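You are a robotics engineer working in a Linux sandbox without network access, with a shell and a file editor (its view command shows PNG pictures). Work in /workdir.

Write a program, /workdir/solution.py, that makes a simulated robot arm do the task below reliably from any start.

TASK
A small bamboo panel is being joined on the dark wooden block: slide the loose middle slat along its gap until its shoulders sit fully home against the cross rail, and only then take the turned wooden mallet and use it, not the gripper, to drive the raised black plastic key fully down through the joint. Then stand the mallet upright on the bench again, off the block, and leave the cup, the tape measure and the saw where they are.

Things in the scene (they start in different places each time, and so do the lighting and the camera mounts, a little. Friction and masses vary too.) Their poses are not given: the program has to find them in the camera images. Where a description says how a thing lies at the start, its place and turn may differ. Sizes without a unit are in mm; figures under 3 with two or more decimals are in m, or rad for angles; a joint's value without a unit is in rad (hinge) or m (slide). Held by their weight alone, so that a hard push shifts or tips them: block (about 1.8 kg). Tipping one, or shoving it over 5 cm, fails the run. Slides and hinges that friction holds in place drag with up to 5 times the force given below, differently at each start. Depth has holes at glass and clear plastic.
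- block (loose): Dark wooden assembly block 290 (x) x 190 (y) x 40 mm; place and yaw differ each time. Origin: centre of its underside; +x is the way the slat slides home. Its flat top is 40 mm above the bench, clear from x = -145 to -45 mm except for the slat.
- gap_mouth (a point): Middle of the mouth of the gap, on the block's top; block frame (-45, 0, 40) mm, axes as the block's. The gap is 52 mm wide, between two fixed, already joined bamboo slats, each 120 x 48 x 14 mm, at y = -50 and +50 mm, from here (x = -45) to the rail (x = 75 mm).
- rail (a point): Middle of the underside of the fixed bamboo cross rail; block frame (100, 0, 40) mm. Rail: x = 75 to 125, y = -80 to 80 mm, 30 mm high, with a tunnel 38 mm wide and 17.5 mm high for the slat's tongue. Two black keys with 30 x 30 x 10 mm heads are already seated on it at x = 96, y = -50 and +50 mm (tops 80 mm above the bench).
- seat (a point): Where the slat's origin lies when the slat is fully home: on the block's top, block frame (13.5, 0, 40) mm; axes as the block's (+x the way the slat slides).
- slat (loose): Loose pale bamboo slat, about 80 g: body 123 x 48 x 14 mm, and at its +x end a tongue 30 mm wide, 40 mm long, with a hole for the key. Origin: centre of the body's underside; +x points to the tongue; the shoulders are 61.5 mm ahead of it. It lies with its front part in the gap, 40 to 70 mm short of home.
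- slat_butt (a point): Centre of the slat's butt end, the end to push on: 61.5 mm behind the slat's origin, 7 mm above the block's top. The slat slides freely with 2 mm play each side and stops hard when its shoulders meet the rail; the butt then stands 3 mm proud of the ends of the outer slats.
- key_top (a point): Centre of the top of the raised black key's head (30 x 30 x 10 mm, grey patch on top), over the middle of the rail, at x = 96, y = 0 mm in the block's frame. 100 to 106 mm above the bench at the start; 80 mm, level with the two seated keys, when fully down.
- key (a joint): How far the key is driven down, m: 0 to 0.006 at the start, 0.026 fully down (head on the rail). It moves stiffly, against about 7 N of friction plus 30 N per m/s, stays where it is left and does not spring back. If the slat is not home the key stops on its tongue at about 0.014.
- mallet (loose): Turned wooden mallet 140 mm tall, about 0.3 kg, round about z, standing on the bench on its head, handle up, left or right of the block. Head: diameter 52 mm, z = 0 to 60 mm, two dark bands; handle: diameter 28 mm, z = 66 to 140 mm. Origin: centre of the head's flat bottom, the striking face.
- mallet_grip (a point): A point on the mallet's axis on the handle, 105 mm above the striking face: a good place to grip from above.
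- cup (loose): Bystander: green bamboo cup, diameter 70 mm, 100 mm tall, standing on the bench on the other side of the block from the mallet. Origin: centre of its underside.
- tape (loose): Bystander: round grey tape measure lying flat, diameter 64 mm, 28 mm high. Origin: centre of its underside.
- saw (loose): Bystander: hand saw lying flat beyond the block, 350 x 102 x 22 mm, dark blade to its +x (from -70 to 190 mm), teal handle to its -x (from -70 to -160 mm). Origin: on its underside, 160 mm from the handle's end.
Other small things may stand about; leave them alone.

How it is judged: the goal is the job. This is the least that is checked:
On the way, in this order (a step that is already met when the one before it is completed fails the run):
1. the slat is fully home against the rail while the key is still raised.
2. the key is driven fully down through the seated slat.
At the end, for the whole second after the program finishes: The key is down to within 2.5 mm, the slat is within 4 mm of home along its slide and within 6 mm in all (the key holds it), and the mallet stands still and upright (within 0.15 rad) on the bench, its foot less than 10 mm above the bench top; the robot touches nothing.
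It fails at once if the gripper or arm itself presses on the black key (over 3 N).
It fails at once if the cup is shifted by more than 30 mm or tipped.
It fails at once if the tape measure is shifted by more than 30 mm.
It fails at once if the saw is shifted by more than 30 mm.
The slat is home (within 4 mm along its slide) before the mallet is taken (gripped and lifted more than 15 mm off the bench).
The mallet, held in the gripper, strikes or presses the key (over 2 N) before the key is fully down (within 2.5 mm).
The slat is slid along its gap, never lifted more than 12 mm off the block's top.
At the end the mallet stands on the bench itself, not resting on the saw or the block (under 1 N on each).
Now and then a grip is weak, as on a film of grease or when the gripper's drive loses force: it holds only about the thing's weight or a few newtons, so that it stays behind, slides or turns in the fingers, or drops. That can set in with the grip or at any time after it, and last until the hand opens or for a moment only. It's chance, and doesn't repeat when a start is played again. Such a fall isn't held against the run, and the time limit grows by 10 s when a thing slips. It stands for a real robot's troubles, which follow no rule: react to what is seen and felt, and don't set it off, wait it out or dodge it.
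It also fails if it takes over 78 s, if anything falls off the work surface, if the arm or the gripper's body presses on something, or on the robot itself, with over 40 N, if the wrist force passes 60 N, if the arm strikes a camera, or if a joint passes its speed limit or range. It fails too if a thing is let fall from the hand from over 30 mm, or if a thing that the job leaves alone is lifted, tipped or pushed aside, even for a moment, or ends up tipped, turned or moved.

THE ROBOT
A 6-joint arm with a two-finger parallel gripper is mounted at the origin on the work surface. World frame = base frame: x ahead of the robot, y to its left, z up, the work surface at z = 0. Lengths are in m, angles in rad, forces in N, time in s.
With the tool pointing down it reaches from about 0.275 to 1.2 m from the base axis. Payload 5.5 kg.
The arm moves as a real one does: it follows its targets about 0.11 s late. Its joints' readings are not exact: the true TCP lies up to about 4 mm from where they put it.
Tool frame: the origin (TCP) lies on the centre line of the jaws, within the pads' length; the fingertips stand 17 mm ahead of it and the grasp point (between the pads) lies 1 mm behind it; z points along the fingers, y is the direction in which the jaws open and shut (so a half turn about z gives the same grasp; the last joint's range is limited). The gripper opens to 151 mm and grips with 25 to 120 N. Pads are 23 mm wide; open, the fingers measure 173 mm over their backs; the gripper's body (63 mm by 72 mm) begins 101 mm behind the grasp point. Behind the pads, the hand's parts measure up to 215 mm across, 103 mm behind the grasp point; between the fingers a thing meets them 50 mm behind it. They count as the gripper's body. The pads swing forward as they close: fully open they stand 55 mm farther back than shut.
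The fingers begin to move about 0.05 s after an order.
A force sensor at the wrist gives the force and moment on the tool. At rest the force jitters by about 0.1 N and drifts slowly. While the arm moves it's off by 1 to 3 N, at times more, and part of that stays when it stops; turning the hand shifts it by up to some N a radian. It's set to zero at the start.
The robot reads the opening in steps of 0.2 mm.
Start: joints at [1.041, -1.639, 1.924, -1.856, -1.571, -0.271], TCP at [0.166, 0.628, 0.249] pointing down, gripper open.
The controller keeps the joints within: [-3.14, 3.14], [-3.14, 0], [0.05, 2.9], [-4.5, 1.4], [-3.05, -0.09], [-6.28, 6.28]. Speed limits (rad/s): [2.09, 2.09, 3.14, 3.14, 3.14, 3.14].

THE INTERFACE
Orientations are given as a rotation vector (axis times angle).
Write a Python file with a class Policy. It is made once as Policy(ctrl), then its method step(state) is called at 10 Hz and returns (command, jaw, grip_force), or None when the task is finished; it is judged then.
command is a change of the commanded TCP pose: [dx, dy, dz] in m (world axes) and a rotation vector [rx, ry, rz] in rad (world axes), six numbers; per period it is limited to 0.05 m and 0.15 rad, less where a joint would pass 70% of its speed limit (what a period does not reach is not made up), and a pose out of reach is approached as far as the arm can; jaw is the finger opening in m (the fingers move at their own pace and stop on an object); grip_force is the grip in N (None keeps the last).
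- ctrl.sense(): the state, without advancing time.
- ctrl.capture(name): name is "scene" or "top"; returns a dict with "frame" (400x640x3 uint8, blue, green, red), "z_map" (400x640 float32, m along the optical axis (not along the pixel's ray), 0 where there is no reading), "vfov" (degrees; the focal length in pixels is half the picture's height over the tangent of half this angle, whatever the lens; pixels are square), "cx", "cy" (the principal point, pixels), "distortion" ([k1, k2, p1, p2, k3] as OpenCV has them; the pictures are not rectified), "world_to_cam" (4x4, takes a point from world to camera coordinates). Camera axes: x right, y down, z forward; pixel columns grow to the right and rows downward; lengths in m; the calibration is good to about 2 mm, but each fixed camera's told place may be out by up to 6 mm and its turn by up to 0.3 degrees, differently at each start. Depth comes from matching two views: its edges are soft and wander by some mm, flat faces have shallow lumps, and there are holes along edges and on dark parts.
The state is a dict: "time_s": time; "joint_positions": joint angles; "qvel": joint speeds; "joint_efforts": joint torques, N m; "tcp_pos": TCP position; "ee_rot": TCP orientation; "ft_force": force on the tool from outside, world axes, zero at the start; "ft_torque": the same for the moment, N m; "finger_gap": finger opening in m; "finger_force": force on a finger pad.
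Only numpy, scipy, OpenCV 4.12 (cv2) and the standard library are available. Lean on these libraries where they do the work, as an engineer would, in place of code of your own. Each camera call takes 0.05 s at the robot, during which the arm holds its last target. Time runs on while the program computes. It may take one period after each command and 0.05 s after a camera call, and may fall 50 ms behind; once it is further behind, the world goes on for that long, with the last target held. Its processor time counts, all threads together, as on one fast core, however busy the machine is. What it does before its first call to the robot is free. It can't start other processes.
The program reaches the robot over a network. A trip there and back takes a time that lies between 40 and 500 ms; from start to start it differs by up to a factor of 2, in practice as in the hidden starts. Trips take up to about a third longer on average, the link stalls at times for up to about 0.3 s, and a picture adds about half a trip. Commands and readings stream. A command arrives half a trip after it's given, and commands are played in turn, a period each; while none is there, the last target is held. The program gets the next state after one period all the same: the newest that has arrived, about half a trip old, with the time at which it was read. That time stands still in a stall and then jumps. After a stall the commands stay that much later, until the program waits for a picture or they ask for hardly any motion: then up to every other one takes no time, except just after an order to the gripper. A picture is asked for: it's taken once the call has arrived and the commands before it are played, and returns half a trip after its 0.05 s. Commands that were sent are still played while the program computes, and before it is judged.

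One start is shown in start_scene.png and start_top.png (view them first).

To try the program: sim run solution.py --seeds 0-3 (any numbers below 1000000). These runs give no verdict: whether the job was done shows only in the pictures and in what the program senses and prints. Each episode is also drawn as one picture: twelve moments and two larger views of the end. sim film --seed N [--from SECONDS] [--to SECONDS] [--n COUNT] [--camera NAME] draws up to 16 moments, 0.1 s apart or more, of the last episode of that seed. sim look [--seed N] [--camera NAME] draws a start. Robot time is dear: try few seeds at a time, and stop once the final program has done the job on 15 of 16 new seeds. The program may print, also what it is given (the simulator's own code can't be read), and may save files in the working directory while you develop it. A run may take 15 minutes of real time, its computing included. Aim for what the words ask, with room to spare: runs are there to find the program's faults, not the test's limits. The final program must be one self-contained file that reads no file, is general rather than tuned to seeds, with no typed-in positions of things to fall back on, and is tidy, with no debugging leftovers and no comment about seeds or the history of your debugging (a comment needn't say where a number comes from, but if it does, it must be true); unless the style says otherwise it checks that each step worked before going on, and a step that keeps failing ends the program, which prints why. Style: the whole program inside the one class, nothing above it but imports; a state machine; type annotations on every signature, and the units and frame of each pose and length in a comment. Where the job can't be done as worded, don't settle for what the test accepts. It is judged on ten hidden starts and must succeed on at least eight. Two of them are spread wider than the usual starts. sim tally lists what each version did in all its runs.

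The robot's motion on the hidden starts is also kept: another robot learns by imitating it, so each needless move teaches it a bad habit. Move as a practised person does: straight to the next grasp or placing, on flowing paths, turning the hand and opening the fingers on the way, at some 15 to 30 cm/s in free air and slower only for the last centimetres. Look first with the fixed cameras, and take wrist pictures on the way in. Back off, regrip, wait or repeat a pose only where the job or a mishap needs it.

View /workdir/start_scene.png

View /workdir/start_top.png

```bash
cd /workdir; ls -la; sim --help; sim run --help; sim look --help; sim film --help; nproc; python3 -V
```

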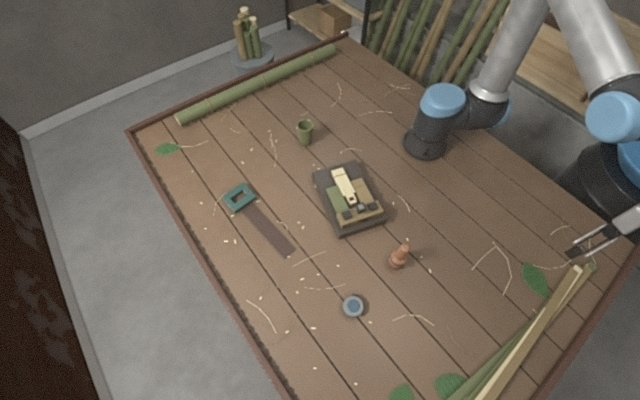

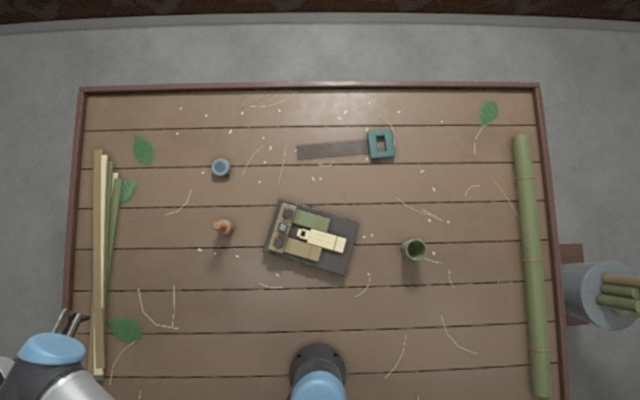

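```text
total 680
drwxr-xr-x  3 agent agent   4096 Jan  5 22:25 .
drwxr-xr-x 23 root  root    4096 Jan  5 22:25 ..
drwxr-xr-x  2 agent agent   4096 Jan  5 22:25 pics
-rw-r--r--  1 agent agent 379363 Jan  1  1970 start_scene.png
-rw-r--r--  1 agent agent 301011 Jan  1  1970 start_top.png
usage: sim [-h] {run,look,film,tally} ...

positional arguments:
  {run,look,film,tally}

options:
  -h, --help            show this help message and exit
usage: sim run [-h] [--seeds SEEDS] [--film] program

positional arguments:
  program

options:
  -h, --help     show this help message and exit
  --seeds SEEDS
  --film
usage: sim look [-h] [--seed SEED] [--camera CAMERA]

options:
  -h, --help       show this help message and exit
  --seed SEED
  --camera CAMERA
usage: sim film [-h] [--seed SEED] [--from START] [--to STOP] [--n N]
                [--camera CAMERA]

options:
  -h, --help       show this help message and exit
  --seed SEED
  --from START
  --to STOP
  --n N
  --camera CAMERA
4
Python 3.13.15
```

```bash
cd /workdir; mkdir -p data; cat > grab.py <<'E'
import numpy as np, pickle, time, os
class Policy:
    def __init__(s, ctrl):
        s.c=ctrl
    def step(s, st):
        d={'st':st}
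        for n in ['top','scene']:
            d[n]=[s.c.capture(n) for _ in range(3)]
            print(n, s.c.sense()['time_s'])
        k=len(os.listdir('/workdir/data'))
        name='/workdir/data/g_%d.pkl'%time.time_ns()
        pickle.dump(d,open(name,'wb'))
        print(name, st)
        print({k:v for k,v in d['top'][0].items() if k not in('frame','z_map')})
        print({k:v for k,v in d['scene'][0].items() if k not in('frame','z_map')})
        return None
E
time sim run grab.py --seeds 0-1; ls data pics
```

```text
seed 0: ran (2.53 s)
  peaks (forces smoothed over 0.04 s; joint_speed as a share of its limit): {'wrist_N': 0.03, 'joint_speed': 0.0}
  printed:
    top 0.5667
    scene 1.1833
    /workdir/data/g_1799188142960914731.pkl {'time_s': 0.0, 'joint_positions': array([ 1.04099816, -1.63870075,  1.92420327, -1.85629938, -1.57080064,
           -0.27100476]), 'qvel': array([ 1.10762074e-03, -4.99223643e-04, -1.64331037e-03, -7.37557583e-04,
           -1.46983993e-03,  8.60902512e-05]), 'joint_efforts': array([ 2.39034632e-02, -4.02807931e+01, -4.72367506e+01, -4.56971682e+00,
           -1.38690607e-02,  1.18447896e-02]), 'tcp_pos': array([0.16635808, 0.62836544, 0.24900908]), 'ee_rot': array([2.48951277e+00, 1.91622200e+00, 3.31701347e-06]), 'ft_force': array([0., 0., 0.]), 'ft_torque': array([-7.41473489e-05, -1.04327689e-03,  6.31089039e-04]), 'finger_force': 0.0, 'finger_gap': 0.15075}
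    {'vfov': 60.26757006000464, 'cx': 320.7864271904038, 'cy': 198.76659408263075, 'distortion': array([-0.05680478,  0.        ,  0.        ,  0.        ,  0.        ]), 'world_to_cam': array([[ 1.09635390e-02, -9.99939842e-01,  3.35762386e-04,
            -1.72887801e-02],
           [-9.87696737e-01, -1.08816861e-02, -1.56002389e-01,
             5.96981321e-01],
           [ 1.55996658e-01,  1.37870687e-03, -9.87756621e-01,
             1.15126399e+00],
           [ 0.00000000e+00,  0.00000000e+00,  0.00000000e+00,
             1.00000000e+00]])}
    {'vfov': 67.71732714147831, 'cx': 320.8402625194419, 'cy': 202.72901484326732, 'distortion': array([-0.0574719,  0.       ,  0.       ,  0.       ,  0.       ]), 'world_to_cam': array([[-0.77690946,  0.62958309,  0.00606764,  0.46035831],
           [ 0.54029019,  0.67160752, -0.50698111, -0.26398469],
           [-0.3232618 , -0.39060014, -0.86193581,  1.3152179 ],
           [ 0.        ,  0.        ,  0.        ,  1.        ]])}
seed 1: ran (2.53 s)
  peaks (forces smoothed over 0.04 s; joint_speed as a share of its limit): {'wrist_N': 0.03, 'joint_speed': 0.0}
  printed:
    top 0.5667
    scene 1.1833
    /workdir/data/g_1799188142868894026.pkl {'time_s': 0.0, 'joint_positions': array([ 1.04100033, -1.63869876,  1.92420024, -1.85630154, -1.57080002,
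           -0.27099902]), 'qvel': array([-1.83742042e-04,  4.11097053e-04, -1.36788495e-03, -3.80756349e-05,
            2.12361959e-03,  1.71549352e-03]), 'joint_efforts': array([ 3.03582180e-02, -4.03198250e+01, -4.72220186e+01, -4.56529641e+00,
            1.90229334e-02,  2.76571736e-02]), 'tcp_pos': array([0.16635783, 0.62836817, 0.24901012]), 'ee_rot': array([2.48951759e+00, 1.91621863e+00, 7.60841725e-06]), 'ft_force': array([0., 0., 0.]), 'ft_torque': array([0.01209217, 0.00806098, 0.00455646]), 'finger_force': 0.0, 'finger_gap': 0.15075}
    {'vfov': 60.26757006000464, 'cx': 320.7864271904038, 'cy': 198.76659408263075, 'distortion': array([-0.05680478,  0.        ,  0.        ,  0.        ,  0.        ]), 'world_to_cam': array([[ 0.01417372, -0.99954865,  0.02648791, -0.0296205 ],
           [-0.98687392, -0.01824612, -0.16045853,  0.59887397],
           [ 0.1608694 , -0.02386594, -0.98668711,  1.13036202],
           [ 0.        ,  0.        ,  0.        ,  1.        ]])}
    {'vfov': 67.71732714147831, 'cx': 320.8402625194419, 'cy': 202.72901484326732, 'distortion': array([-0.0574719,  0.       ,  0.       ,  0.       ,  0.       ]), 'world_to_cam': array([[-0.81170671,  0.58395578, -0.01130787,  0.50321381],
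           [ 0.51098943,  0.70063925, -0.49799041, -0.26369931],
           [-0.28288164, -0.41000036, -0.86710881,  1.29519198],
           [ 0.        ,  0.        ,  0.        ,  1.        ]])}
2 run
data:
g_1799188142868894026.pkl
g_1799188142960914731.pkl

pics:

real	0m3.597s
user	0m0.026s
sys	0m0.000s
```

```bash
cd /workdir; mv data/g_1799188142960914731.pkl data/s0.pkl; mv data/g_1799188142868894026.pkl data/s1.pkl; for s in 2 3 4 5 6 7; do sim run grab.py --seeds $s | grep -E "top|scene"; mv data/g_*.pkl data/s$s.pkl; done
cat > v.py <<'E'
import pickle,numpy as np,cv2
def cloud(c):
    f=200/np.tan(np.radians(c['vfov'])/2);K=np.array([[f,0,c['cx']],[0,f,c['cy']],[0,0,1]])
    u,v=np.meshgrid(np.arange(640.),np.arange(400.))
    n=cv2.undistortPoints(np.stack([u,v],-1).reshape(-1,1,2),K,c['distortion']).reshape(400,640,2)
    z=c['z_map'];P=np.dstack([n*z[...,None],z]);T=np.linalg.inv(c['world_to_cam'])
    W=P@T[:3,:3].T+T[:3,3];W[z<=0]=np.nan
    return W
if __name__=='__main__':
  rows=[]
  for s in range(8):
    d=pickle.load(open(f'data/s{s}.pkl','rb'))
    rows.append(d['top'][0]['frame'])
    print(np.linalg.inv(d['top'][0]['world_to_cam'])[:3,3],np.linalg.inv(d['scene'][0]['world_to_cam'])[:3,3])
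  cv2.imwrite('a.png',np.vstack([np.hstack(rows[i:i+2]) for i in range(0,8,2)]))
  d=pickle.load(open(f'data/s0.pkl','rb'))
  o=[]
  for n in['top','scene']:
    r=[]
    for i in range(2):
      W=cloud(d[n][i]);h=cv2.applyColorMap(np.clip(np.nan_to_num(W[...,2]+.01)/.15*255,0,255).astype('uint8'),cv2.COLORMAP_TURBO);h[np.isnan(W[...,2])]=0
      r.append(h)
    r=[d[n][0]['frame']]+r
    sl=(slice(170,300),slice(190,390)) if n=='top' else (slice(150,280),slice(260,460))
    o.append(np.vstack([cv2.resize(x[sl],None,fx=4,fy=4,interpolation=cv2.INTER_NEAREST) for x in r]))
  cv2.imwrite('b.png',np.hstack(o))
E
python3 v.py
```

View /workdir/a.png

View /workdir/b.png

```text
    top 0.4583
    scene 0.9417
    top 0.5083
    scene 1.0667
    top 0.4833
    scene 0.9917
    top 0.575
    scene 1.2
    top 0.6167
    scene 1.2917
    top 0.6167
    scene 1.2583
[ 0.41023271 -0.01237883  1.23030494] [0.92544477 0.40118458 0.99700487]
[0.40959227 0.00829714 1.21219266] [0.90959562 0.42193265 0.99744292]
[ 0.40741121 -0.02036153  1.21343877] [0.89796587 0.42742262 0.99153088]
[ 0.43631636 -0.0238767   1.24634873] [0.91497311 0.42721252 0.99221215]
[ 0.42628188 -0.02087835  1.23597783] [0.93847278 0.41786197 0.98649997]
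[ 0.41343167 -0.0126502   1.24366232] [0.93761804 0.42237258 0.99358317]
[ 0.40524204 -0.00775073  1.21038084] [0.92750026 0.42914488 1.00196663]
[ 0.39445471 -0.01249874  1.22066697] [0.90060599 0.40763528 0.97220296]
```

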